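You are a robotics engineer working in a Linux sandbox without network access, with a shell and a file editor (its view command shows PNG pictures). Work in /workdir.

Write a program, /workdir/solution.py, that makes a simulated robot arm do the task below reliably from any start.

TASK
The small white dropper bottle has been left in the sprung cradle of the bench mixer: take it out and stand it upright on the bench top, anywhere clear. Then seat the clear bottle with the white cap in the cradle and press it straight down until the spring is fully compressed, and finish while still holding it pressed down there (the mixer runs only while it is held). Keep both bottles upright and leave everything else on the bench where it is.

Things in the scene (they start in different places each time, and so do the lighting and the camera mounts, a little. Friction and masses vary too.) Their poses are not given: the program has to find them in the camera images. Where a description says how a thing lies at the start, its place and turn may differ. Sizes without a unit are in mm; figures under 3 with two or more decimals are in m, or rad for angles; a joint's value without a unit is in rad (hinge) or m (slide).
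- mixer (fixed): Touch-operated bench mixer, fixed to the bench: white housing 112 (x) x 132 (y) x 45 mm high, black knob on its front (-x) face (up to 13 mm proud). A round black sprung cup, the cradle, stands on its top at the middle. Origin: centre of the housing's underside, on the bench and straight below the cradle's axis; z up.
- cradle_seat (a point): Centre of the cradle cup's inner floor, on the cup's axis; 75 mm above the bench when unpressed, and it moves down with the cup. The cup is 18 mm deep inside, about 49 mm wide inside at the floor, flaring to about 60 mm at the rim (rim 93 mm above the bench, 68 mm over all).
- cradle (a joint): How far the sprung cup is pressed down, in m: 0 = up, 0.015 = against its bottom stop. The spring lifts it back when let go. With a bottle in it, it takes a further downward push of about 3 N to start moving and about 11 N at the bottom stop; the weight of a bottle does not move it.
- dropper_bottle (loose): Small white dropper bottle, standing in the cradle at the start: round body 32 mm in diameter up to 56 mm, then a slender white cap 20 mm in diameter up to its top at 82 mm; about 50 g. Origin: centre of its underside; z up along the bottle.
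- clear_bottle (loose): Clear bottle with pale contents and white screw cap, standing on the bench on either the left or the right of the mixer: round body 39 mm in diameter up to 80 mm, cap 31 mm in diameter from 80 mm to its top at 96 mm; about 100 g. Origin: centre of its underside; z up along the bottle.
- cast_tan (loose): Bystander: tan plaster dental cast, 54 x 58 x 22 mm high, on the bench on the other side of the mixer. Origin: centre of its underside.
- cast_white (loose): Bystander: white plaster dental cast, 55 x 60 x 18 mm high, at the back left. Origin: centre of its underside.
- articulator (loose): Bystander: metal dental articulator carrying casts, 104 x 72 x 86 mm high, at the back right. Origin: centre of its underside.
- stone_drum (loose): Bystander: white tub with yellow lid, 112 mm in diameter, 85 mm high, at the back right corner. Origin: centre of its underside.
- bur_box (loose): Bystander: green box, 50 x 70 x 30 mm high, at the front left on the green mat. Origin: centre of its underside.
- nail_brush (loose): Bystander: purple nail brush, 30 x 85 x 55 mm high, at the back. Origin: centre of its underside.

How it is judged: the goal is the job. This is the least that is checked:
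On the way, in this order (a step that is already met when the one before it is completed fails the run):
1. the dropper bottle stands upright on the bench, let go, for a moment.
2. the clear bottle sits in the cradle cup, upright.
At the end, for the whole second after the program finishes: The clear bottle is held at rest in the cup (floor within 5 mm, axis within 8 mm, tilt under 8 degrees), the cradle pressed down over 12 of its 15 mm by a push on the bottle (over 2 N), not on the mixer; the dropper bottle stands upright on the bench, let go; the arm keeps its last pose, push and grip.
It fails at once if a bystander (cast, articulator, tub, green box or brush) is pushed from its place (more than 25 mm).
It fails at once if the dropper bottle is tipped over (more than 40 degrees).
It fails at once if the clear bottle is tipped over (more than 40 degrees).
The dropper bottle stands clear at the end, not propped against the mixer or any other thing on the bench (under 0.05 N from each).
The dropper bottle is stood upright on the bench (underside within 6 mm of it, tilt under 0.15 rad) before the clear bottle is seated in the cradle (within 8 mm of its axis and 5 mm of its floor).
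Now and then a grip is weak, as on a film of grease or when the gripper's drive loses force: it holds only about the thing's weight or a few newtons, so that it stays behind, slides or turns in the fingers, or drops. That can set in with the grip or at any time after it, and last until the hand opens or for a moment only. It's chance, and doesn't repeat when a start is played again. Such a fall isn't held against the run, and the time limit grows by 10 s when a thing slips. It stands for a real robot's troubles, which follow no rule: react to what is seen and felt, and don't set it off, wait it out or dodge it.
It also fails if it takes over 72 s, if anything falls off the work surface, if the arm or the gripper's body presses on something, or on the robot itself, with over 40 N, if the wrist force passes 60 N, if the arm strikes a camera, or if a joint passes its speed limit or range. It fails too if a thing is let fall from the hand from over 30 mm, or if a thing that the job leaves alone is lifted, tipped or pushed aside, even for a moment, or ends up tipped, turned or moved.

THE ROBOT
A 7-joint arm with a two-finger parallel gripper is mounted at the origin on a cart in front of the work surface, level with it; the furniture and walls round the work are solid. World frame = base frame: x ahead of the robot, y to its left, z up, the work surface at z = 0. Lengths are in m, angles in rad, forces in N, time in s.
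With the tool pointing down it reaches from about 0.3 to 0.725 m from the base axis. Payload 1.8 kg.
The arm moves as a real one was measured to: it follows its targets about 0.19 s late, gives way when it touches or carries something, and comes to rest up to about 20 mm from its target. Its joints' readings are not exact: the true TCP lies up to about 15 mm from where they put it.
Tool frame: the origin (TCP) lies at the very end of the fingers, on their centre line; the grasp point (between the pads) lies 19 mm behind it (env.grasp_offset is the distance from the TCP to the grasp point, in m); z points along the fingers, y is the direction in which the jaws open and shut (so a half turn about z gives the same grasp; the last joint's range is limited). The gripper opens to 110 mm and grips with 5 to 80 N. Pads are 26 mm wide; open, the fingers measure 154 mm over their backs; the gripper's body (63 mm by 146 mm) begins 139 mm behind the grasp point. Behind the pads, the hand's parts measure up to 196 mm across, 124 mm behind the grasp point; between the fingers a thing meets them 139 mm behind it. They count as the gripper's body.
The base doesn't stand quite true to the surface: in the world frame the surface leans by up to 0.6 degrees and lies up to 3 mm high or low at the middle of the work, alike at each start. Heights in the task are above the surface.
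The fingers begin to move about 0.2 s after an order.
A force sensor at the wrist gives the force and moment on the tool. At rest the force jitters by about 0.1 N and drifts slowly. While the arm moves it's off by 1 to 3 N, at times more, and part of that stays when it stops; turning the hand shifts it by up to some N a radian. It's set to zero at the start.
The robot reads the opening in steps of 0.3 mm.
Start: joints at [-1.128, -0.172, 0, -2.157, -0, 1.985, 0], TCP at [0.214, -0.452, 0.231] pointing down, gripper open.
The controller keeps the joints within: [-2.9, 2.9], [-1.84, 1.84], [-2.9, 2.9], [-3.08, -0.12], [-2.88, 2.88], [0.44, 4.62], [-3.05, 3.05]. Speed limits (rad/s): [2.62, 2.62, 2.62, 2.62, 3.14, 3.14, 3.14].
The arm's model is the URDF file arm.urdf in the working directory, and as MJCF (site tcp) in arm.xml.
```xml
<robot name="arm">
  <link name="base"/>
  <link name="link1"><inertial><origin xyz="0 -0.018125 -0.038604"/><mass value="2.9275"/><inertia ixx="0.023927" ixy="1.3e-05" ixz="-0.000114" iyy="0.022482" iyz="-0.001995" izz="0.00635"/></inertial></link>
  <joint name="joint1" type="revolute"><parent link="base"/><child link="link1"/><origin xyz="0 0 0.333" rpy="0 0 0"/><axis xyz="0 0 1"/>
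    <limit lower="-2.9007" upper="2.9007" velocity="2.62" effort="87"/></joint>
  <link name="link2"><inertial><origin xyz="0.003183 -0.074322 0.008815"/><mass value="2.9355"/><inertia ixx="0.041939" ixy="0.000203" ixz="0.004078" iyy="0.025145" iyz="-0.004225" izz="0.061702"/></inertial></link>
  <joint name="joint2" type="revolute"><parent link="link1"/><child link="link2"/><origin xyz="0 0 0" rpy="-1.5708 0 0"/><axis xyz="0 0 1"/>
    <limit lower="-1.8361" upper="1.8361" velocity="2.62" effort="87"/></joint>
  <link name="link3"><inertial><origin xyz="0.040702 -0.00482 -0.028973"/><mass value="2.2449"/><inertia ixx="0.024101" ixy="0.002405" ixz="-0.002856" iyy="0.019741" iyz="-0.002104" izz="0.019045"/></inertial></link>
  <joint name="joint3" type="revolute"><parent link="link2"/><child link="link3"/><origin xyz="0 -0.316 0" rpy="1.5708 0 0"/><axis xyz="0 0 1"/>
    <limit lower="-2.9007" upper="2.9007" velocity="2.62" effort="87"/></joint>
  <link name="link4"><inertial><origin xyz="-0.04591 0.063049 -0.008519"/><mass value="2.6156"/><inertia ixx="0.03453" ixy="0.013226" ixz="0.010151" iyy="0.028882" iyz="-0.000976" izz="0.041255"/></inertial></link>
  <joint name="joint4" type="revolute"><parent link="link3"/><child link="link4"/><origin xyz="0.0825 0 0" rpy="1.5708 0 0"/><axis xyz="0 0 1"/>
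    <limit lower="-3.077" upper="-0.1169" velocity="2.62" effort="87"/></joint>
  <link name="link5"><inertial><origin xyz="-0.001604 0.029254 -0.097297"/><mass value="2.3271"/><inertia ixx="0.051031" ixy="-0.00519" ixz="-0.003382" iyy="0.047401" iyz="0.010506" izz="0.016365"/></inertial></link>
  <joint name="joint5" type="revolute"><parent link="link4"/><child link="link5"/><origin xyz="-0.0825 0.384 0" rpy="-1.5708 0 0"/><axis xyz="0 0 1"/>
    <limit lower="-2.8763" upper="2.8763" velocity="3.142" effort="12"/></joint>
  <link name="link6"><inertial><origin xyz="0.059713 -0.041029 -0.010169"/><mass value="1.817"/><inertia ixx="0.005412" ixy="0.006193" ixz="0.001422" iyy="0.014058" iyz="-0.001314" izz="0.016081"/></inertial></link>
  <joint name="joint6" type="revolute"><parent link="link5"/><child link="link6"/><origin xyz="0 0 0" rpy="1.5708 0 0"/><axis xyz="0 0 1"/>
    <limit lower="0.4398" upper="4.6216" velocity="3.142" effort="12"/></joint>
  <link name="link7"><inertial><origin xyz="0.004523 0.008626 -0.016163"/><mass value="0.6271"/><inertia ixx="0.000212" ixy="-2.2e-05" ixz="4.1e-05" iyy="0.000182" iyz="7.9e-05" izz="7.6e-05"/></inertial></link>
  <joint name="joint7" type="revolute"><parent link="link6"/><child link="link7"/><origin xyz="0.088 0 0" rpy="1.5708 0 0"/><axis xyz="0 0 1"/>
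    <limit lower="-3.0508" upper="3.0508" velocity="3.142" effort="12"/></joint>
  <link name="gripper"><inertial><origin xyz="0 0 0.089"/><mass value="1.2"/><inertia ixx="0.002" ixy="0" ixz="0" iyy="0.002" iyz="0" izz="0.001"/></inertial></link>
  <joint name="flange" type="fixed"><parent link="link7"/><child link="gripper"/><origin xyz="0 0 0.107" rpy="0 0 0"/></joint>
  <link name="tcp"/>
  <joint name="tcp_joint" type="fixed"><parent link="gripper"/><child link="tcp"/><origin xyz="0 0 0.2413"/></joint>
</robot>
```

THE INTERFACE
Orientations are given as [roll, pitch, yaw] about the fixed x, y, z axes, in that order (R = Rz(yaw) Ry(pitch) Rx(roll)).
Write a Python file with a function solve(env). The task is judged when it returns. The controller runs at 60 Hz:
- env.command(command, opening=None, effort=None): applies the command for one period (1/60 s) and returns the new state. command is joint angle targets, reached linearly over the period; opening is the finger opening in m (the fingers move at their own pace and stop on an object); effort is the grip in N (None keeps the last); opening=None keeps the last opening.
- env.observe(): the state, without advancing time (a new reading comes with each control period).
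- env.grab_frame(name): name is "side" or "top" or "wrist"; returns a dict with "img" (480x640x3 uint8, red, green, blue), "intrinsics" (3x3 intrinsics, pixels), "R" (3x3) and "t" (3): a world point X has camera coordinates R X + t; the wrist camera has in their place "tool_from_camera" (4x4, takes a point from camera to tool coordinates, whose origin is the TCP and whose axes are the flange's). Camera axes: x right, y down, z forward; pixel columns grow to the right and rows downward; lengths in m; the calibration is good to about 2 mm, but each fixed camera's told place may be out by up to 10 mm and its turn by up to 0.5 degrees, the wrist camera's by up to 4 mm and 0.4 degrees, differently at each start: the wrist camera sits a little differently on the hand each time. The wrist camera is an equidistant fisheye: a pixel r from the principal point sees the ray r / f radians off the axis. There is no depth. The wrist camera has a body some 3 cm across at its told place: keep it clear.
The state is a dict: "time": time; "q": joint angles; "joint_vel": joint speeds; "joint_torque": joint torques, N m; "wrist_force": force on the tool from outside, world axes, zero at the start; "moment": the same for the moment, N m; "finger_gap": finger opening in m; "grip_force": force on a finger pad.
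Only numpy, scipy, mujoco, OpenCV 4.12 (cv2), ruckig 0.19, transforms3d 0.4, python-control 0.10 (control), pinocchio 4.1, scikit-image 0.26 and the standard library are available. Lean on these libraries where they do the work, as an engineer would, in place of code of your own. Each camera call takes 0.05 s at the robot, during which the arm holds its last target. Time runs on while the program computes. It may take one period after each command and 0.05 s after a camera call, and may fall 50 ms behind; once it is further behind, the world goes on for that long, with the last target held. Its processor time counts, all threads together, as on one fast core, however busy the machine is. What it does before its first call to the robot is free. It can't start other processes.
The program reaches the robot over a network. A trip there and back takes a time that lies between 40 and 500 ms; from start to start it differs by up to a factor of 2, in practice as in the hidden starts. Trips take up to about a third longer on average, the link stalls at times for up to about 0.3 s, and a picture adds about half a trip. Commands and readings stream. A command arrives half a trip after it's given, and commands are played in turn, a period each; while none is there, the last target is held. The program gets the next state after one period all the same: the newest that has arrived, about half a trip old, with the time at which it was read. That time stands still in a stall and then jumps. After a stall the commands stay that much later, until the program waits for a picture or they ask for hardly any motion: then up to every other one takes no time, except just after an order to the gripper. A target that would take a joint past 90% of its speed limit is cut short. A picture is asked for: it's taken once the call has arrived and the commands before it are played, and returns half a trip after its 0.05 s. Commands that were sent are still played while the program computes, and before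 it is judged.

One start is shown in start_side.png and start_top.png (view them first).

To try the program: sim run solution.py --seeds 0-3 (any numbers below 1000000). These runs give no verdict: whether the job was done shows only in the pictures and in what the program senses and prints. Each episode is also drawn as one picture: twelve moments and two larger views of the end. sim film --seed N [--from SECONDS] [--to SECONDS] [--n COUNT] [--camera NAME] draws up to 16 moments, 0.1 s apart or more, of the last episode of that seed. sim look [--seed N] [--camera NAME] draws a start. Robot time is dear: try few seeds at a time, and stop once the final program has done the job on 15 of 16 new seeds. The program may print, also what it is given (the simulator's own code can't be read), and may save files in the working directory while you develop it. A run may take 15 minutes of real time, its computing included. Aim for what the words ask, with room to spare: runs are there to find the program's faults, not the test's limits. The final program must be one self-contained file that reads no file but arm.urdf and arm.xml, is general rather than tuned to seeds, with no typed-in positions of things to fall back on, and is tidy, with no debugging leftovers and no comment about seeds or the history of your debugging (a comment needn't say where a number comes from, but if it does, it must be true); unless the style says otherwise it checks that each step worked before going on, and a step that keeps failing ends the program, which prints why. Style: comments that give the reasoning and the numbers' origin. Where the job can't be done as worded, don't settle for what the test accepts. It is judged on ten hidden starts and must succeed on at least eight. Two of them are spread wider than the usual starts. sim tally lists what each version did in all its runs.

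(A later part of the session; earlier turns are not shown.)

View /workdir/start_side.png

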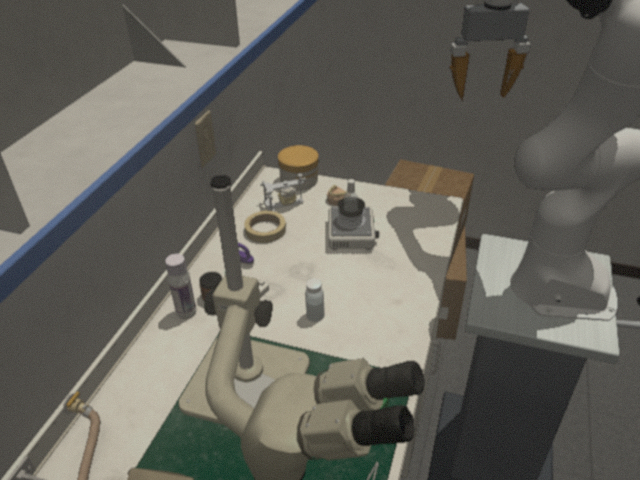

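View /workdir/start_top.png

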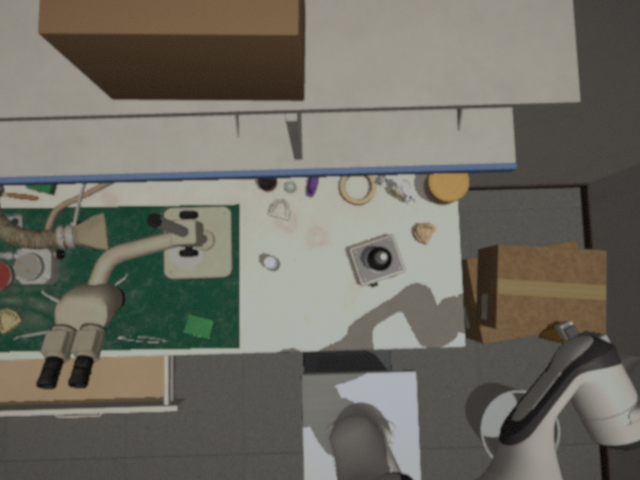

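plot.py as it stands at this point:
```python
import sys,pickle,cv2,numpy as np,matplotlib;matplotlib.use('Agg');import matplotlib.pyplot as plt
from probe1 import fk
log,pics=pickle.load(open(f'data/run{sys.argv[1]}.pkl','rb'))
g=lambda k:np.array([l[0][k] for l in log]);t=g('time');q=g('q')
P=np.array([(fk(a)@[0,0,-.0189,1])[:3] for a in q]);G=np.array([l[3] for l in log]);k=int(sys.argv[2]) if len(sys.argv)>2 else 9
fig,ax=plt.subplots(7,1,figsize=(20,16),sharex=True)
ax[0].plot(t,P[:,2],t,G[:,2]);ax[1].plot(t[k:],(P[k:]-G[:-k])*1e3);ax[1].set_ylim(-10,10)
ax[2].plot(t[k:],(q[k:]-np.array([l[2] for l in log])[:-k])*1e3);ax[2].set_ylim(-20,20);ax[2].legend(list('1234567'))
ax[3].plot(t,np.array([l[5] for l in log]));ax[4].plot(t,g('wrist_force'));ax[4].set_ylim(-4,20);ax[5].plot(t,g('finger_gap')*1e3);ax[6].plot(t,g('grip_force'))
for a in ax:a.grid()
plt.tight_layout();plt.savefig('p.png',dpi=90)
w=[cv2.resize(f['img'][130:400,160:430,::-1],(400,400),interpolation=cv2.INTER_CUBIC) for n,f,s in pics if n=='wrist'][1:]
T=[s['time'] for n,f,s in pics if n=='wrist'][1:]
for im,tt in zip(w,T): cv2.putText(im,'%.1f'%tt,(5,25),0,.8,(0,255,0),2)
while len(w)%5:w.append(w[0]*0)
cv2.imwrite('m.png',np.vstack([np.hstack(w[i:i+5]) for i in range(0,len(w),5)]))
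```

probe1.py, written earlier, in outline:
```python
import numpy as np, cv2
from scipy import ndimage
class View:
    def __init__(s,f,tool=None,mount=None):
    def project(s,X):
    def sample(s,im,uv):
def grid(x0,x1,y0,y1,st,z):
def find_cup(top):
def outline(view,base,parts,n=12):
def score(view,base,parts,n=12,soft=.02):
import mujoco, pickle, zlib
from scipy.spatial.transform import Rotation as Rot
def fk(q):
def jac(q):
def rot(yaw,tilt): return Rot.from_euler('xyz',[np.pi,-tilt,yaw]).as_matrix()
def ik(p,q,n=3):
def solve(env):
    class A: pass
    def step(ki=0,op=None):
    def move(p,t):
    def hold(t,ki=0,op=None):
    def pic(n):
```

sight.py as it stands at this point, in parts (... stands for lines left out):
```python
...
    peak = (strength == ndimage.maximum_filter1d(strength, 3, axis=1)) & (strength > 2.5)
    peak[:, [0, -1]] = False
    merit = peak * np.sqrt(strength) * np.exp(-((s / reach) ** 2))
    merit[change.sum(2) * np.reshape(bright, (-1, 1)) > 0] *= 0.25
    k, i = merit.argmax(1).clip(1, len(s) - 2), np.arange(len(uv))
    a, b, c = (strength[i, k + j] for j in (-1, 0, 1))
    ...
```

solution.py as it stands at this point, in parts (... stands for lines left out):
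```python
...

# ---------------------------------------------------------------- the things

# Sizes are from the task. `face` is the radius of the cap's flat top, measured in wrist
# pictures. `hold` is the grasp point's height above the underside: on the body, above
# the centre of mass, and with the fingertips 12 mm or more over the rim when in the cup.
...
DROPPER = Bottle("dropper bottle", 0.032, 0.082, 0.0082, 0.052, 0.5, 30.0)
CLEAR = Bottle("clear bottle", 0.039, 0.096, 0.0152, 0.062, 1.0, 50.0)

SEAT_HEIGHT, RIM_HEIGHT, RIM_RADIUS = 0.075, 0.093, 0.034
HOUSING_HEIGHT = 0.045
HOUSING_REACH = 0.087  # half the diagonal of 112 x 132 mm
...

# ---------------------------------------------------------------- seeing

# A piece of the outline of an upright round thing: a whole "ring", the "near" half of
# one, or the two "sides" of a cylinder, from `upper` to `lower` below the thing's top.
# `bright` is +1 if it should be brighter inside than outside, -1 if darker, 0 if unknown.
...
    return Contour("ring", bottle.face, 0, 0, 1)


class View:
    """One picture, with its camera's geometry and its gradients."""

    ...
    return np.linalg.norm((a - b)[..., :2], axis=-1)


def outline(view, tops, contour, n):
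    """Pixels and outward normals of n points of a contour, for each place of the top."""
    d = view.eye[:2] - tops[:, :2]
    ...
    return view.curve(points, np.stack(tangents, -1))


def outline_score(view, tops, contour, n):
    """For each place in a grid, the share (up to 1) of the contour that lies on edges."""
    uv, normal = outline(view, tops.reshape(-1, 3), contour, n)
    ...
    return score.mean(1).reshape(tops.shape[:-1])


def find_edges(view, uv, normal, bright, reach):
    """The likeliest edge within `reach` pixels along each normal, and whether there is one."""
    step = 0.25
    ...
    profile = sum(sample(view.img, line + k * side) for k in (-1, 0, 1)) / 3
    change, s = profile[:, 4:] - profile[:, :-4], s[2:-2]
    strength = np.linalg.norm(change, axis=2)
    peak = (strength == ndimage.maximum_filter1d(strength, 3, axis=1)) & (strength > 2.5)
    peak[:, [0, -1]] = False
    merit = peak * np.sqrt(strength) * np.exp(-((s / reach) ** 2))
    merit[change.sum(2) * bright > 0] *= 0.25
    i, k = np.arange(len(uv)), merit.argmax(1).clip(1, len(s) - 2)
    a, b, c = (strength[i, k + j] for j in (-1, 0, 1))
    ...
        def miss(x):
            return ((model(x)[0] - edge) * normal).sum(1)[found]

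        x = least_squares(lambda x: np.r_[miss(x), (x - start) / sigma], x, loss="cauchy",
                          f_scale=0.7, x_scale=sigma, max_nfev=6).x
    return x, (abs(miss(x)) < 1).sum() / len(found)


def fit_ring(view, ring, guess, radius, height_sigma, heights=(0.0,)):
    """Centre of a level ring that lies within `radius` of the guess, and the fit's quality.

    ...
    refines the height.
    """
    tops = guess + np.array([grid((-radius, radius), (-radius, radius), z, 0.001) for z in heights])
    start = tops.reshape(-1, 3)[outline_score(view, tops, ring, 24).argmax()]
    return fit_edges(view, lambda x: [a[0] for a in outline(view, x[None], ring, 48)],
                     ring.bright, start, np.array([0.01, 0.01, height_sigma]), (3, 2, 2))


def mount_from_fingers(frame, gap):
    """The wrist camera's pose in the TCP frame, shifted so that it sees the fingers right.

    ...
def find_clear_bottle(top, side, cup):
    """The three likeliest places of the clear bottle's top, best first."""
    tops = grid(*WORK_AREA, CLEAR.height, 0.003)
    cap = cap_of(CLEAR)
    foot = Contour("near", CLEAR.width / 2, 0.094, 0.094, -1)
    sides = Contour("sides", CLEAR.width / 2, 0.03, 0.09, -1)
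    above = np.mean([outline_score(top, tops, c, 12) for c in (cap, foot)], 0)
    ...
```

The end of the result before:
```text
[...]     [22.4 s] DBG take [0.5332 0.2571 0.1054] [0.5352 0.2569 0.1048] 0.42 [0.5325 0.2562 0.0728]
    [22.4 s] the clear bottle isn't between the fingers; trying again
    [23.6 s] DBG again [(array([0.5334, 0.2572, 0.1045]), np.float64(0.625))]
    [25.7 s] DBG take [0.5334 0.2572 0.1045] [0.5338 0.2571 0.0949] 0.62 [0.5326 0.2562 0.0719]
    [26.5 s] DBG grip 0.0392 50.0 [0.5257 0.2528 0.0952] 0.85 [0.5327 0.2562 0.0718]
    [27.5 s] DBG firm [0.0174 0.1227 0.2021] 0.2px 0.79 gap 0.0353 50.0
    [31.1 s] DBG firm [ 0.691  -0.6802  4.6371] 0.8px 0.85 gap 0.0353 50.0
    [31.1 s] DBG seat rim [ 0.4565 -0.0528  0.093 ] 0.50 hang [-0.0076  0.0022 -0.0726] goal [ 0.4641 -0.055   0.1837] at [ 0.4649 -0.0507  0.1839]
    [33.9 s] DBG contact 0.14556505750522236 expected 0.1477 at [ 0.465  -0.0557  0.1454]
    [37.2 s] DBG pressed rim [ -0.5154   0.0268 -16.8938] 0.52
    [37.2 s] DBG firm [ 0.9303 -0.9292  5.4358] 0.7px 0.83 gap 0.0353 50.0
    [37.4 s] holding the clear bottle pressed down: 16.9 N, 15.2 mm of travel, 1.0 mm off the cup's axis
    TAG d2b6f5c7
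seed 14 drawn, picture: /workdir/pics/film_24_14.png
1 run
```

```bash
cd /workdir; cat > pics.py <<'E'
import sys,pickle,cv2,numpy as np
w=[]
for a in sys.argv[1:]:
    log,pics=pickle.load(open(f'data/run{a}.pkl','rb'))
    for n,f,s in pics[3:]:
        if n!='wrist':continue
        im=cv2.resize((255*(f['img'][200:350,210:360,::-1]/255.)**.7).astype('uint8'),(320,320),interpolation=cv2.INTER_CUBIC);cv2.putText(im,'%s %.1f'%(a,s['time']),(5,20),0,.6,(0,255,0),2);w.append(im)
while len(w)%6:w.append(w[0]*0)
cv2.imwrite('m.png',np.vstack([np.hstack(w[i:i+6]) for i in range(0,len(w),6)]))
E
python pics.py 14 11; python plot.py 14 >/dev/null; python pics.py 14 11
```

View /workdir/m.png

View /workdir/p.png

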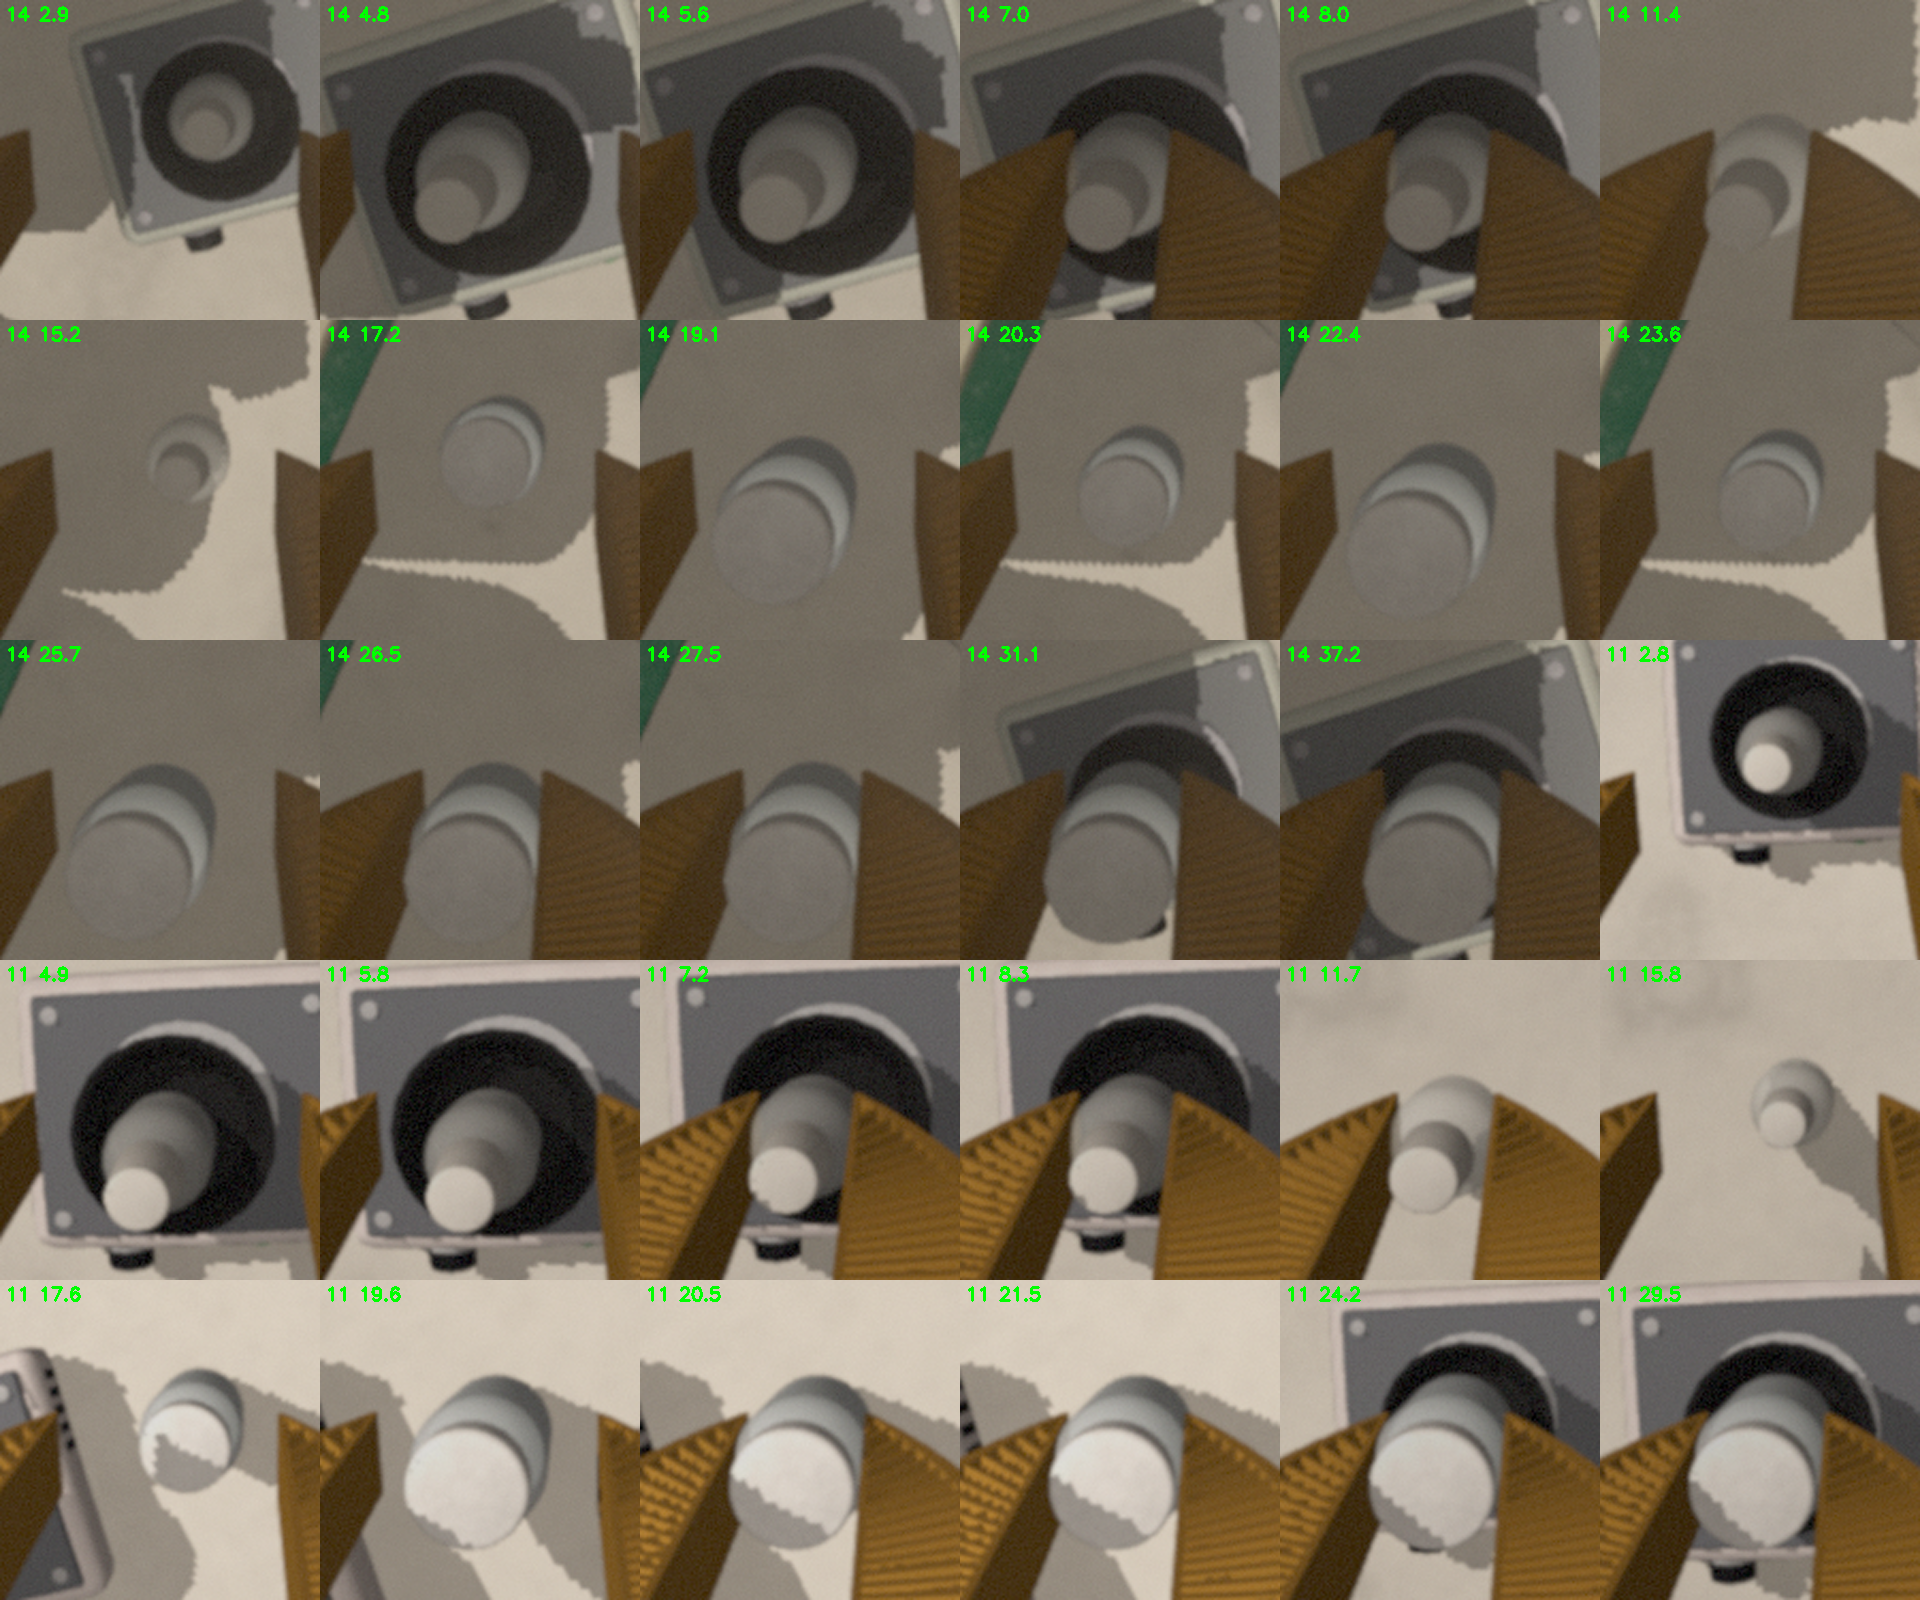

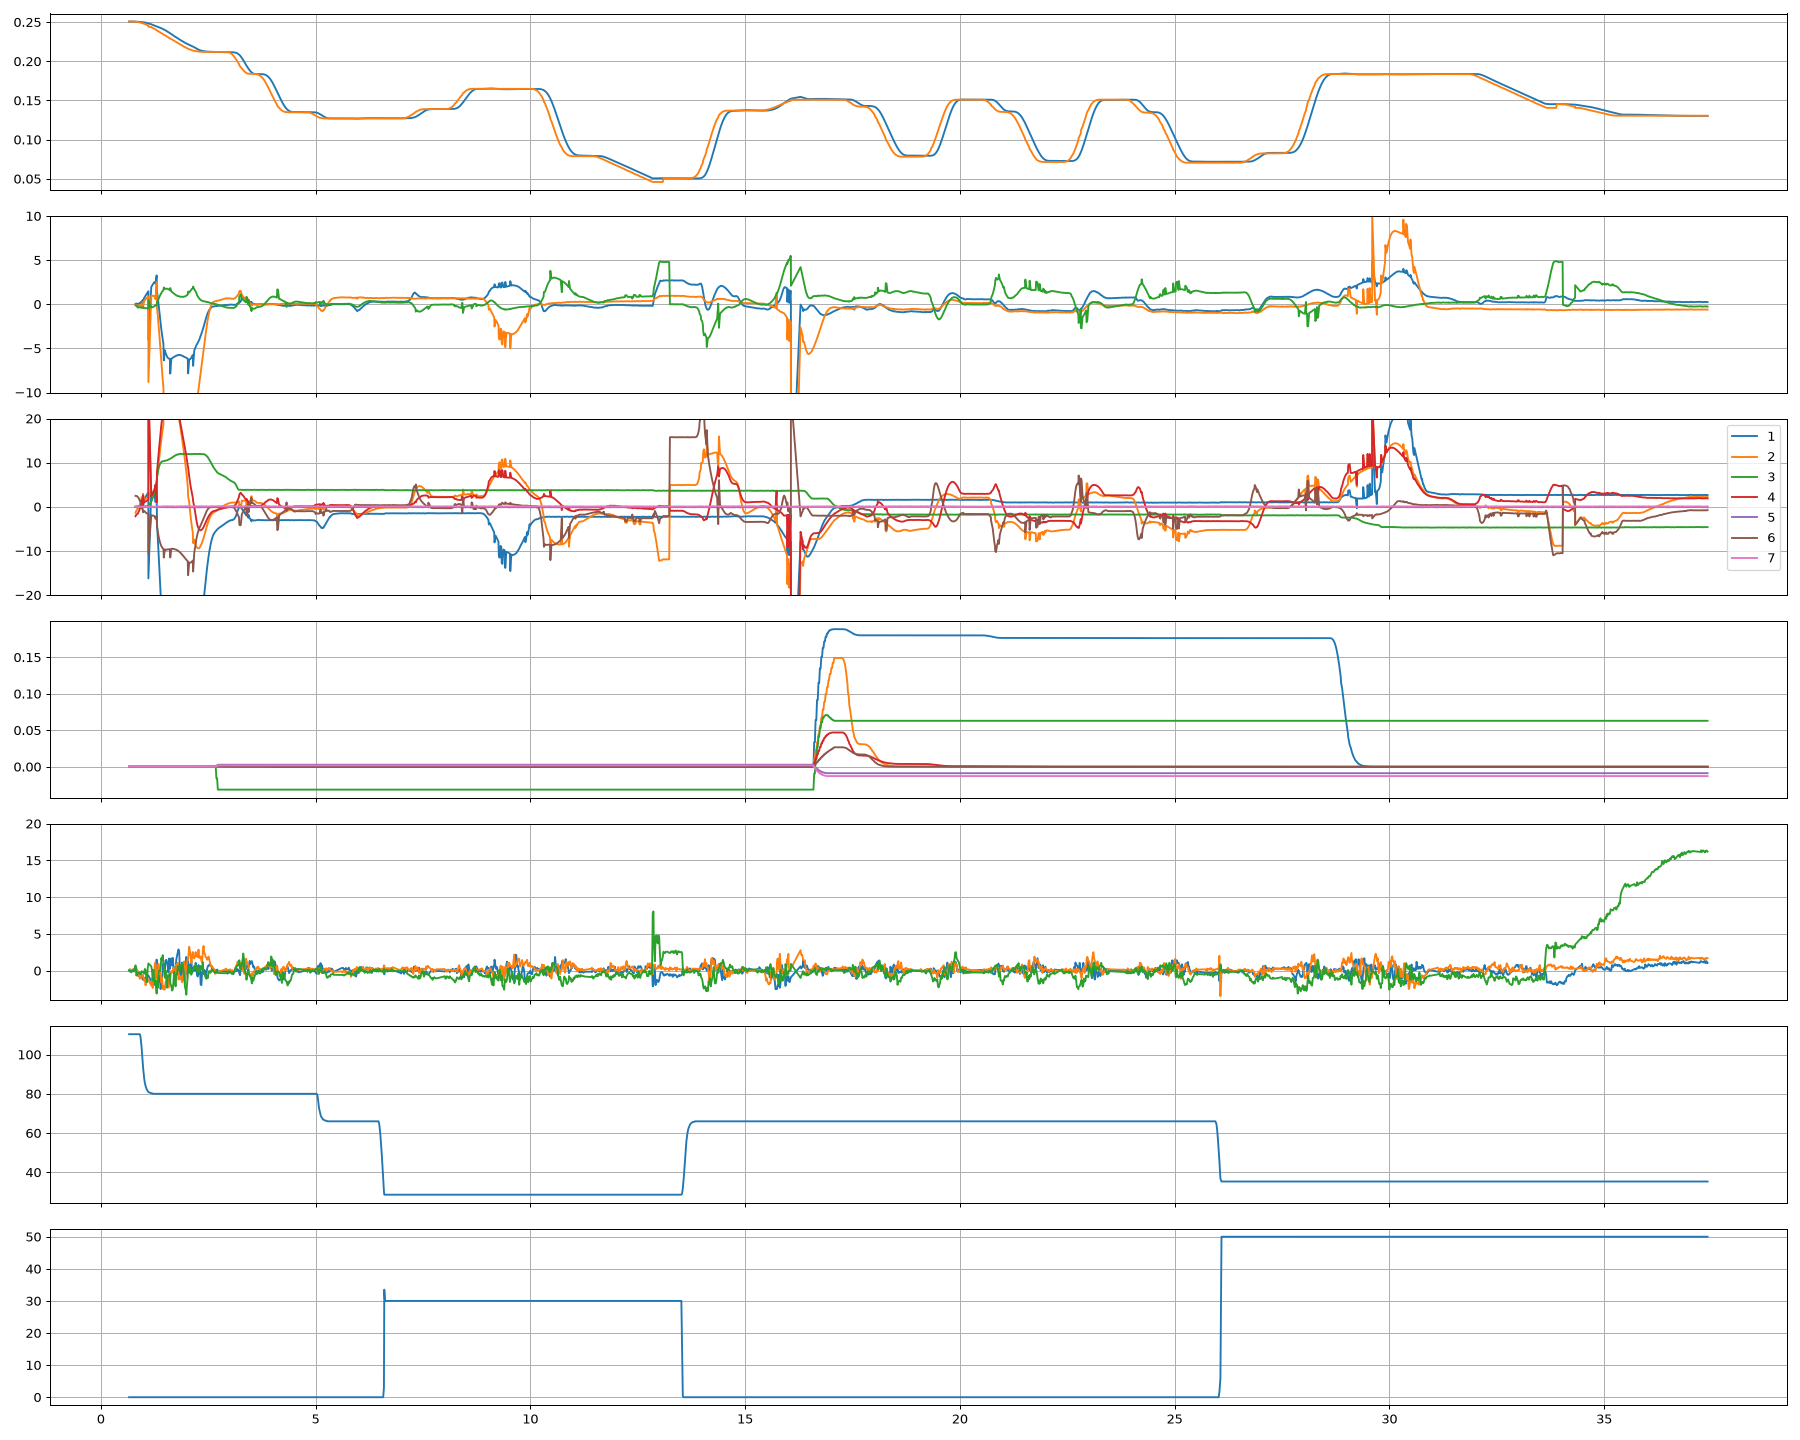

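```bash
cd /workdir; python - <<'E'
s=open('solution.py').read()
def between(a,b,new):
    global s
    i=s.index(a);j=s.index(b,i);s=s[:i]+new+s[j:]
between('# Sizes are from the task.','SEAT_HEIGHT, RIM','''# A piece of the outline of an upright round thing: a whole "ring", the "near" part of
# one, or the two "sides" of a cylinder, from `upper` to `lower` below the thing's top.
# `bright` is +1 if it should be brighter inside than outside, -1 if darker, 0 if unknown.
Contour = namedtuple("Contour", "kind radius upper lower bright")

# Sizes are from the task. `hold` is the grasp point's height above the underside: on the
# body, above the centre of mass, with the fingertips 12 mm or more over the cup's rim.
# The outlines (cap's top, cap's lower edge, foot) are as fitted to wrist pictures. In
# shadow or glare a white cap all but vanishes, so no one contour can be trusted alone.
Bottle = namedtuple("Bottle", "name width height hold weight grip outline")
DROPPER = Bottle("dropper bottle", 0.032, 0.082, 0.052, 0.5, 30.0,
                 (Contour("ring", 0.0081, 0, 0, 1), Contour("near", 0.010, 0.026, 0.026, -1),
                  Contour("near", 0.016, 0.080, 0.080, 0)))
CLEAR = Bottle("clear bottle", 0.039, 0.096, 0.062, 1.0, 50.0,
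               (Contour("ring", 0.0152, 0, 0, 1), Contour("near", 0.0155, 0.014, 0.014, -1),
                Contour("near", 0.0195, 0.094, 0.094, 0)))
RIM = (Contour("ring", 0.034, 0, 0, -1),)

''')
between('# A piece of the outline of an upright round thing: a whole "ring", the "near" half','class View','')
between('def outline(view','def find_edges','''def trace(view, tops, contour, n, lean=(0, 0)):
    """Pixels and outward normals of n points of a contour, for each place of the top."""
    d = view.eye[:2] - tops[:, :2]
    u = (np.arange(n) + 0.5) / n * 2 - 1
    turn = {"ring": np.pi * u, "near": 1.2 * u, "sides": np.pi / 2 * np.sign(u)}[contour.kind]
    angle = np.arctan2(d[:, 1], d[:, 0])[:, None] + turn
    cos, sin, zero = np.cos(angle), np.sin(angle), np.zeros_like(angle)
    z = zero - contour.upper - (contour.lower - contour.upper) * abs(u)
    points = np.stack([contour.radius * cos + lean[0] * z, contour.radius * sin + lean[1] * z, z], -1)
    tangents = [zero, zero, zero + np.sign(u)] if contour.kind == "sides" else [-sin, cos, zero]
    return view.curve(tops[:, None] + points, np.stack(tangents, -1))


def contour_score(view, tops, contour, n):
    """For each place in a grid, the share (up to 1) of the contour that lies on edges."""
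    uv, normal = trace(view, tops.reshape(-1, 3), contour, n)
    xx, xy, yy = np.moveaxis(sample(view.tensor, uv), -1, 0)
    nx, ny = normal[..., 0], normal[..., 1]
    along = xx * ny * ny - 2 * xy * nx * ny + yy * nx * nx
    # An edge counts if within 30 degrees of the contour, and half at 1 % contrast a pixel.
    score = ((xx + yy - 4 * along) / (xx + yy + 0.01**2)).clip(-0.3, 1)
    wrong_way = (sample(view.slope, uv) * normal).sum(-1) * contour.bright > 0
    score[wrong_way & (score > 0)] *= 0.3
    return score.mean(1).reshape(tops.shape[:-1])


''')
between('def fit_ring(','def mount_from','''Sighting = namedtuple("Sighting", "top lean quality")


def fit_outline(view, outline, guess, radius, height_sigma=0.0003, heights=(0.0,)):
    """Find an upright round thing whose top lies within `radius` of the guess.

    The search is made at each of `heights` over the guess. The apparent size may then
    change the height by about height_sigma; only the rim is large enough for that.
    """
    step = 0.001
    tops = guess + np.array([grid((-radius, radius), (-radius, radius), z, step) for z in heights])
    scores = [contour_score(view, tops, c, 24 if c.kind == "ring" else 12) for c in outline]
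    # A thing may seem to lean by 0.03, which shifts each contour in step with its depth.
    slack = [2 * int(0.03 * c.lower / step + 0.25) + 1 for c in outline]
    total = sum(ndimage.maximum_filter(s, (1, k, k)) for s, k in zip(scores, slack))
    best = tops.reshape(-1, 3)[total.argmax()]
    counts = [48 if c.kind == "ring" else 20 for c in outline]

    def model(x):
        parts = [trace(view, x[None, :3], c, n, x[3:]) for c, n in zip(outline, counts)]
        return [np.concatenate([p[i][0] for p in parts]) for i in (0, 1)]

    x, quality = fit_edges(view, model, np.repeat([c.bright for c in outline], counts),
                           np.r_[best, 0, 0], np.array([0.01, 0.01, height_sigma, 0.02, 0.02]),
                           (3.5, 2.5, 2))
    return Sighting(x[:3], x[3:], quality)


''')
s=s.replace("merit[change.sum(2) * bright > 0]","merit[change.sum(2) * np.reshape(bright, (-1, 1)) > 0]")
s=s.replace('''        x = least_squares(lambda x: np.r_[miss(x), (x - start) / sigma], x, loss="cauchy",
                          f_scale=0.7, x_scale=sigma, max_nfev=6).x
''','''        def residuals(x):
            # Stray edges are discounted (Cauchy loss), but the expectation never is.
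            m = miss(x)
            return np.r_[np.sign(m) * np.sqrt(np.log1p((m / 0.7) ** 2)), (x - start) / sigma]

        x = least_squares(residuals, x, x_scale=sigma, max_nfev=5).x
''')
s=s.replace('outline_score','contour_score').replace('cap = cap_of(CLEAR)\n','cap = CLEAR.outline[0]\n').replace('(strength > 2.5)','(strength > 2.0)')
open('solution.py','w').write(s)
E
cat > off.py <<'E'
import sys,pickle,time,cv2,numpy as np
import solution as S
from solution import *
from probe1 import fk
np.set_printoptions(precision=1,suppress=True,linewidth=200)
def views(seed):
    log,pics=pickle.load(open(f'data/run{seed}.pkl','rb'))
    mount=mount_from_fingers(pics[2][1],.1104);mount[2,3]+=.0189
    tw=np.eye(4);tw[:3,:3]=Rotation.from_rotvec([0.02,-0.016,0]).as_matrix()
    out=[]
    for n,f,s in pics[3:]:
        H=fk(s['q']);H[:3,3]-=.0189*H[:3,2];out.append((View(f,H@tw@mount),H[:3,3].copy(),s,f))
    return out
def classify(V):
    cup=fit_outline(V[1][0],RIM,np.r_[V[1][1][:2],.093],.01,.003).top
    stage=DROPPER;held=False;items=[];opened=False
    for v,p,s,f in V[1:]:
        gap=s['finger_gap']
        if opened and apart(p,last)>.05: stage=CLEAR
        if gap<.05:
            if not held: dz=z-p[2]
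            held=True;g=p+UP*dz
        else:
            if held and stage is DROPPER and apart(p,cup)>.05: opened=True;last=p
            held=False;z=cup[2]-.093+stage.height+.075*(apart(p,cup)<.03);g=np.r_[p[:2],z]
        items.append((v,stage,g,p,s,f))
    return items
if __name__=='__main__':
    w=[]
    for seed in sys.argv[1:]:
        for v,b,g,p,s,f in classify(views(seed)):
            t0=time.process_time();r=fit_outline(v,b.outline,g,.025);dt=time.process_time()-t0
            print(seed,'%.1f'%s['time'],b.name[:5],'%.0f'%(s['finger_gap']*1e3),r.top*1e3,(r.top-p)*1e3,r.lean*1e3,'%.2f'%r.quality,'%.2fs'%dt)
            im=cv2.resize((255*(f['img'][200:350,210:360,::-1]/255.)**.7).astype('uint8'),(300,300),interpolation=cv2.INTER_CUBIC);cv2.putText(im,'%s %.1f %.2f'%(seed,s['time'],r.quality),(5,20),0,.6,(0,255,0),2)
            for c in b.outline:
                for a in trace(v,r.top[None],c,20,r.lean)[0][0]: cv2.circle(im,tuple(((a-[210,200]+.5)*2).astype(int).tolist()),1,(0,255,0),-1)
            w.append(im)
    while len(w)%7:w.append(w[0]*0)
    cv2.imwrite('m.png',np.vstack([np.hstack(w[i:i+7]) for i in range(0,len(w),7)]))
E
python off.py 4 11 14
```

View /workdir/m.png

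```text
4 5.1 dropp 80 [531.4  19.7 158. ] [-2.5 -0.1 21.5] [-29.4 -11.2] 1.00 0.04s
4 5.9 dropp 66 [531.3  19.7 158.1] [-0.7 -2.2 30.7] [-31.1 -12. ] 1.00 0.04s
4 6.7 dropp 29 [531.3  22.7 158.1] [-0.8  0.9 30.7] [-29.5   0.9] 0.98 0.04s
4 7.7 dropp 29 [532.2  22.9 169.6] [-0.7  0.9 30.6] [-28.3  -1.3] 0.94 0.04s
4 11.1 dropp 29 [394.   42.  107.7] [-0.8  1.  30.5] [-30.8   1. ] 0.90 0.04s
4 14.8 dropp 66 [397.6  40.5  82.8] [  0.2  -0.8 -54.7] [-16.4  -7.8] 0.95 0.04s
4 16.5 clear 66 [ 482.3 -208.2   97. ] [  2.6  -8.9 -55.1] [14.4 25.6] 0.68 0.04s
4 18.4 clear 66 [ 482.3 -208.1   96.8] [ 1.1  0.4 28.9] [-16.1 -24.8] 0.90 0.04s
4 19.1 clear 35 [ 482.1 -209.    96.9] [ 0.8 -0.4 29.1] [-15.  -20.3] 0.94 0.05s
4 20.1 clear 35 [ 483.1 -209.4  107.8] [ 0.8 -0.4 29.1] [-13.1 -14.8] 0.93 0.04s
4 23.3 clear 35 [531.5  20.9 207. ] [ 0.9 -0.2 29.2] [ -4.7 -26.9] 0.88 0.04s
4 28.6 clear 35 [530.9  20.9 156.7] [ 0.8 -0.4 29.3] [ -8.8 -32.1] 0.81 0.04s
11 4.9 dropp 80 [483.5 -93.1 157.8] [-5.9  4.9 22.7] [-32.7   2. ] 0.98 0.04s
11 5.8 dropp 66 [483.5 -93.  157.8] [-4.3  2.5 30.7] [-32.9   3.3] 0.94 0.04s
11 7.2 dropp 29 [484.1 -91.4 157.7] [ 0.2  0.6 31. ] [-31.2   2.4] 0.91 0.04s
11 8.3 dropp 29 [484.4 -91.4 170. ] [ 0.2  0.6 31. ] [-32.9  -0.8] 0.86 0.04s
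11 11.7 dropp 29 [485.6  47.7 108.9] [ 0.2  0.8 30.9] [-24.1   3.1] 0.84 0.05s
11 15.8 dropp 66 [488.6  46.6  82.6] [  0.9  -0.8 -54.8] [-16.8  -5.7] 0.88 0.04s
11 17.6 clear 66 [ 473.  -220.6   96.8] [ -1.4  -1.3 -54.5] [-36.1   7.7] 0.93 0.04s
11 19.6 clear 66 [ 473.4 -220.1   96.6] [ 1.5  0.8 21.9] [-33.5   6.2] 0.93 0.04s
11 20.5 clear 35 [ 473.  -221.2   96.9] [ 0.9 -0.3 22.4] [-35.5   1.4] 0.88 0.04s
11 21.5 clear 35 [ 474.6 -222.   108.7] [ 0.9 -0.4 22.3] [-37.6  -1.3] 0.89 0.04s
11 24.2 clear 35 [487.4 -97.1 203.7] [ 1.  -0.2 22.5] [-40.6 -10.9] 0.89 0.04s
11 29.5 clear 35 [486.5 -96.6 156. ] [ 1.  -0.2 22.5] [-40.1 -10.9] 0.85 0.04s
14 4.8 dropp 80 [459.1 -50.  157.6] [ 0.5  4.7 22.4] [-28.    0.3] 0.98 0.04s
14 5.6 dropp 66 [459.1 -50.  157.6] [ 2.4  1.7 30.5] [-27.4   0.7] 0.97 0.04s
14 7.0 dropp 29 [459.2 -48.  157.6] [ 0.   0.9 30.3] [-29.5   2.7] 0.94 0.04s
14 8.0 dropp 29 [459.6 -48.1 169.4] [ 0.   0.8 30.3] [-29.8   0.2] 0.85 0.04s
14 11.4 dropp 29 [414.7  87.8 109.6] [-0.1  0.9 30.2] [-25.4  -6. ] 0.72 0.04s
14 15.2 dropp 66 [418.7  88.   82.5] [  1.7   0.4 -54.7] [-18.9  -6.6] 0.74 0.04s
14 17.2 clear 66 [524.8 257.8  96.5] [  4.6   6.7 -55. ] [  8.3 -24.6] 0.85 0.05s
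14 19.1 clear 66 [524.2 257.5  96.3] [-6.8  2.  16.8] [  8.5 -22.4] 0.88 0.05s
14 20.3 clear 66 [524.4 257.8  96.4] [ -8.1   1.6 -54.6] [  9.  -20.2] 0.82 0.04s
14 22.4 clear 66 [524.1 257.5  96.3] [-8.3  1.3 23.6] [  7.6 -22.2] 0.90 0.04s
14 23.6 clear 66 [524.4 257.6  96.5] [ -9.6   0.7 -54.5] [  7.3 -24.9] 0.88 0.04s
14 25.7 clear 66 [524.1 257.4  96.3] [-8.5  1.2 24.4] [  7.9 -22.6] 0.89 0.04s
14 26.5 clear 35 [526.  252.6  96.5] [-6.8 -3.6 24.6] [  0.6 -31.9] 0.86 0.04s
14 27.5 clear 35 [527.4 253.4 107.7] [-6.8 -3.5 24.6] [ -2.8 -33.2] 0.86 0.04s
14 31.1 clear 35 [457.  -50.2 208.9] [-7.9  0.5 25. ] [-24.1 -31.2] 0.85 0.05s
14 37.2 clear 35 [456.7 -55.1 155.3] [-7.7  0.5 25. ] [-18.3 -31.2] 0.82 0.04s
```

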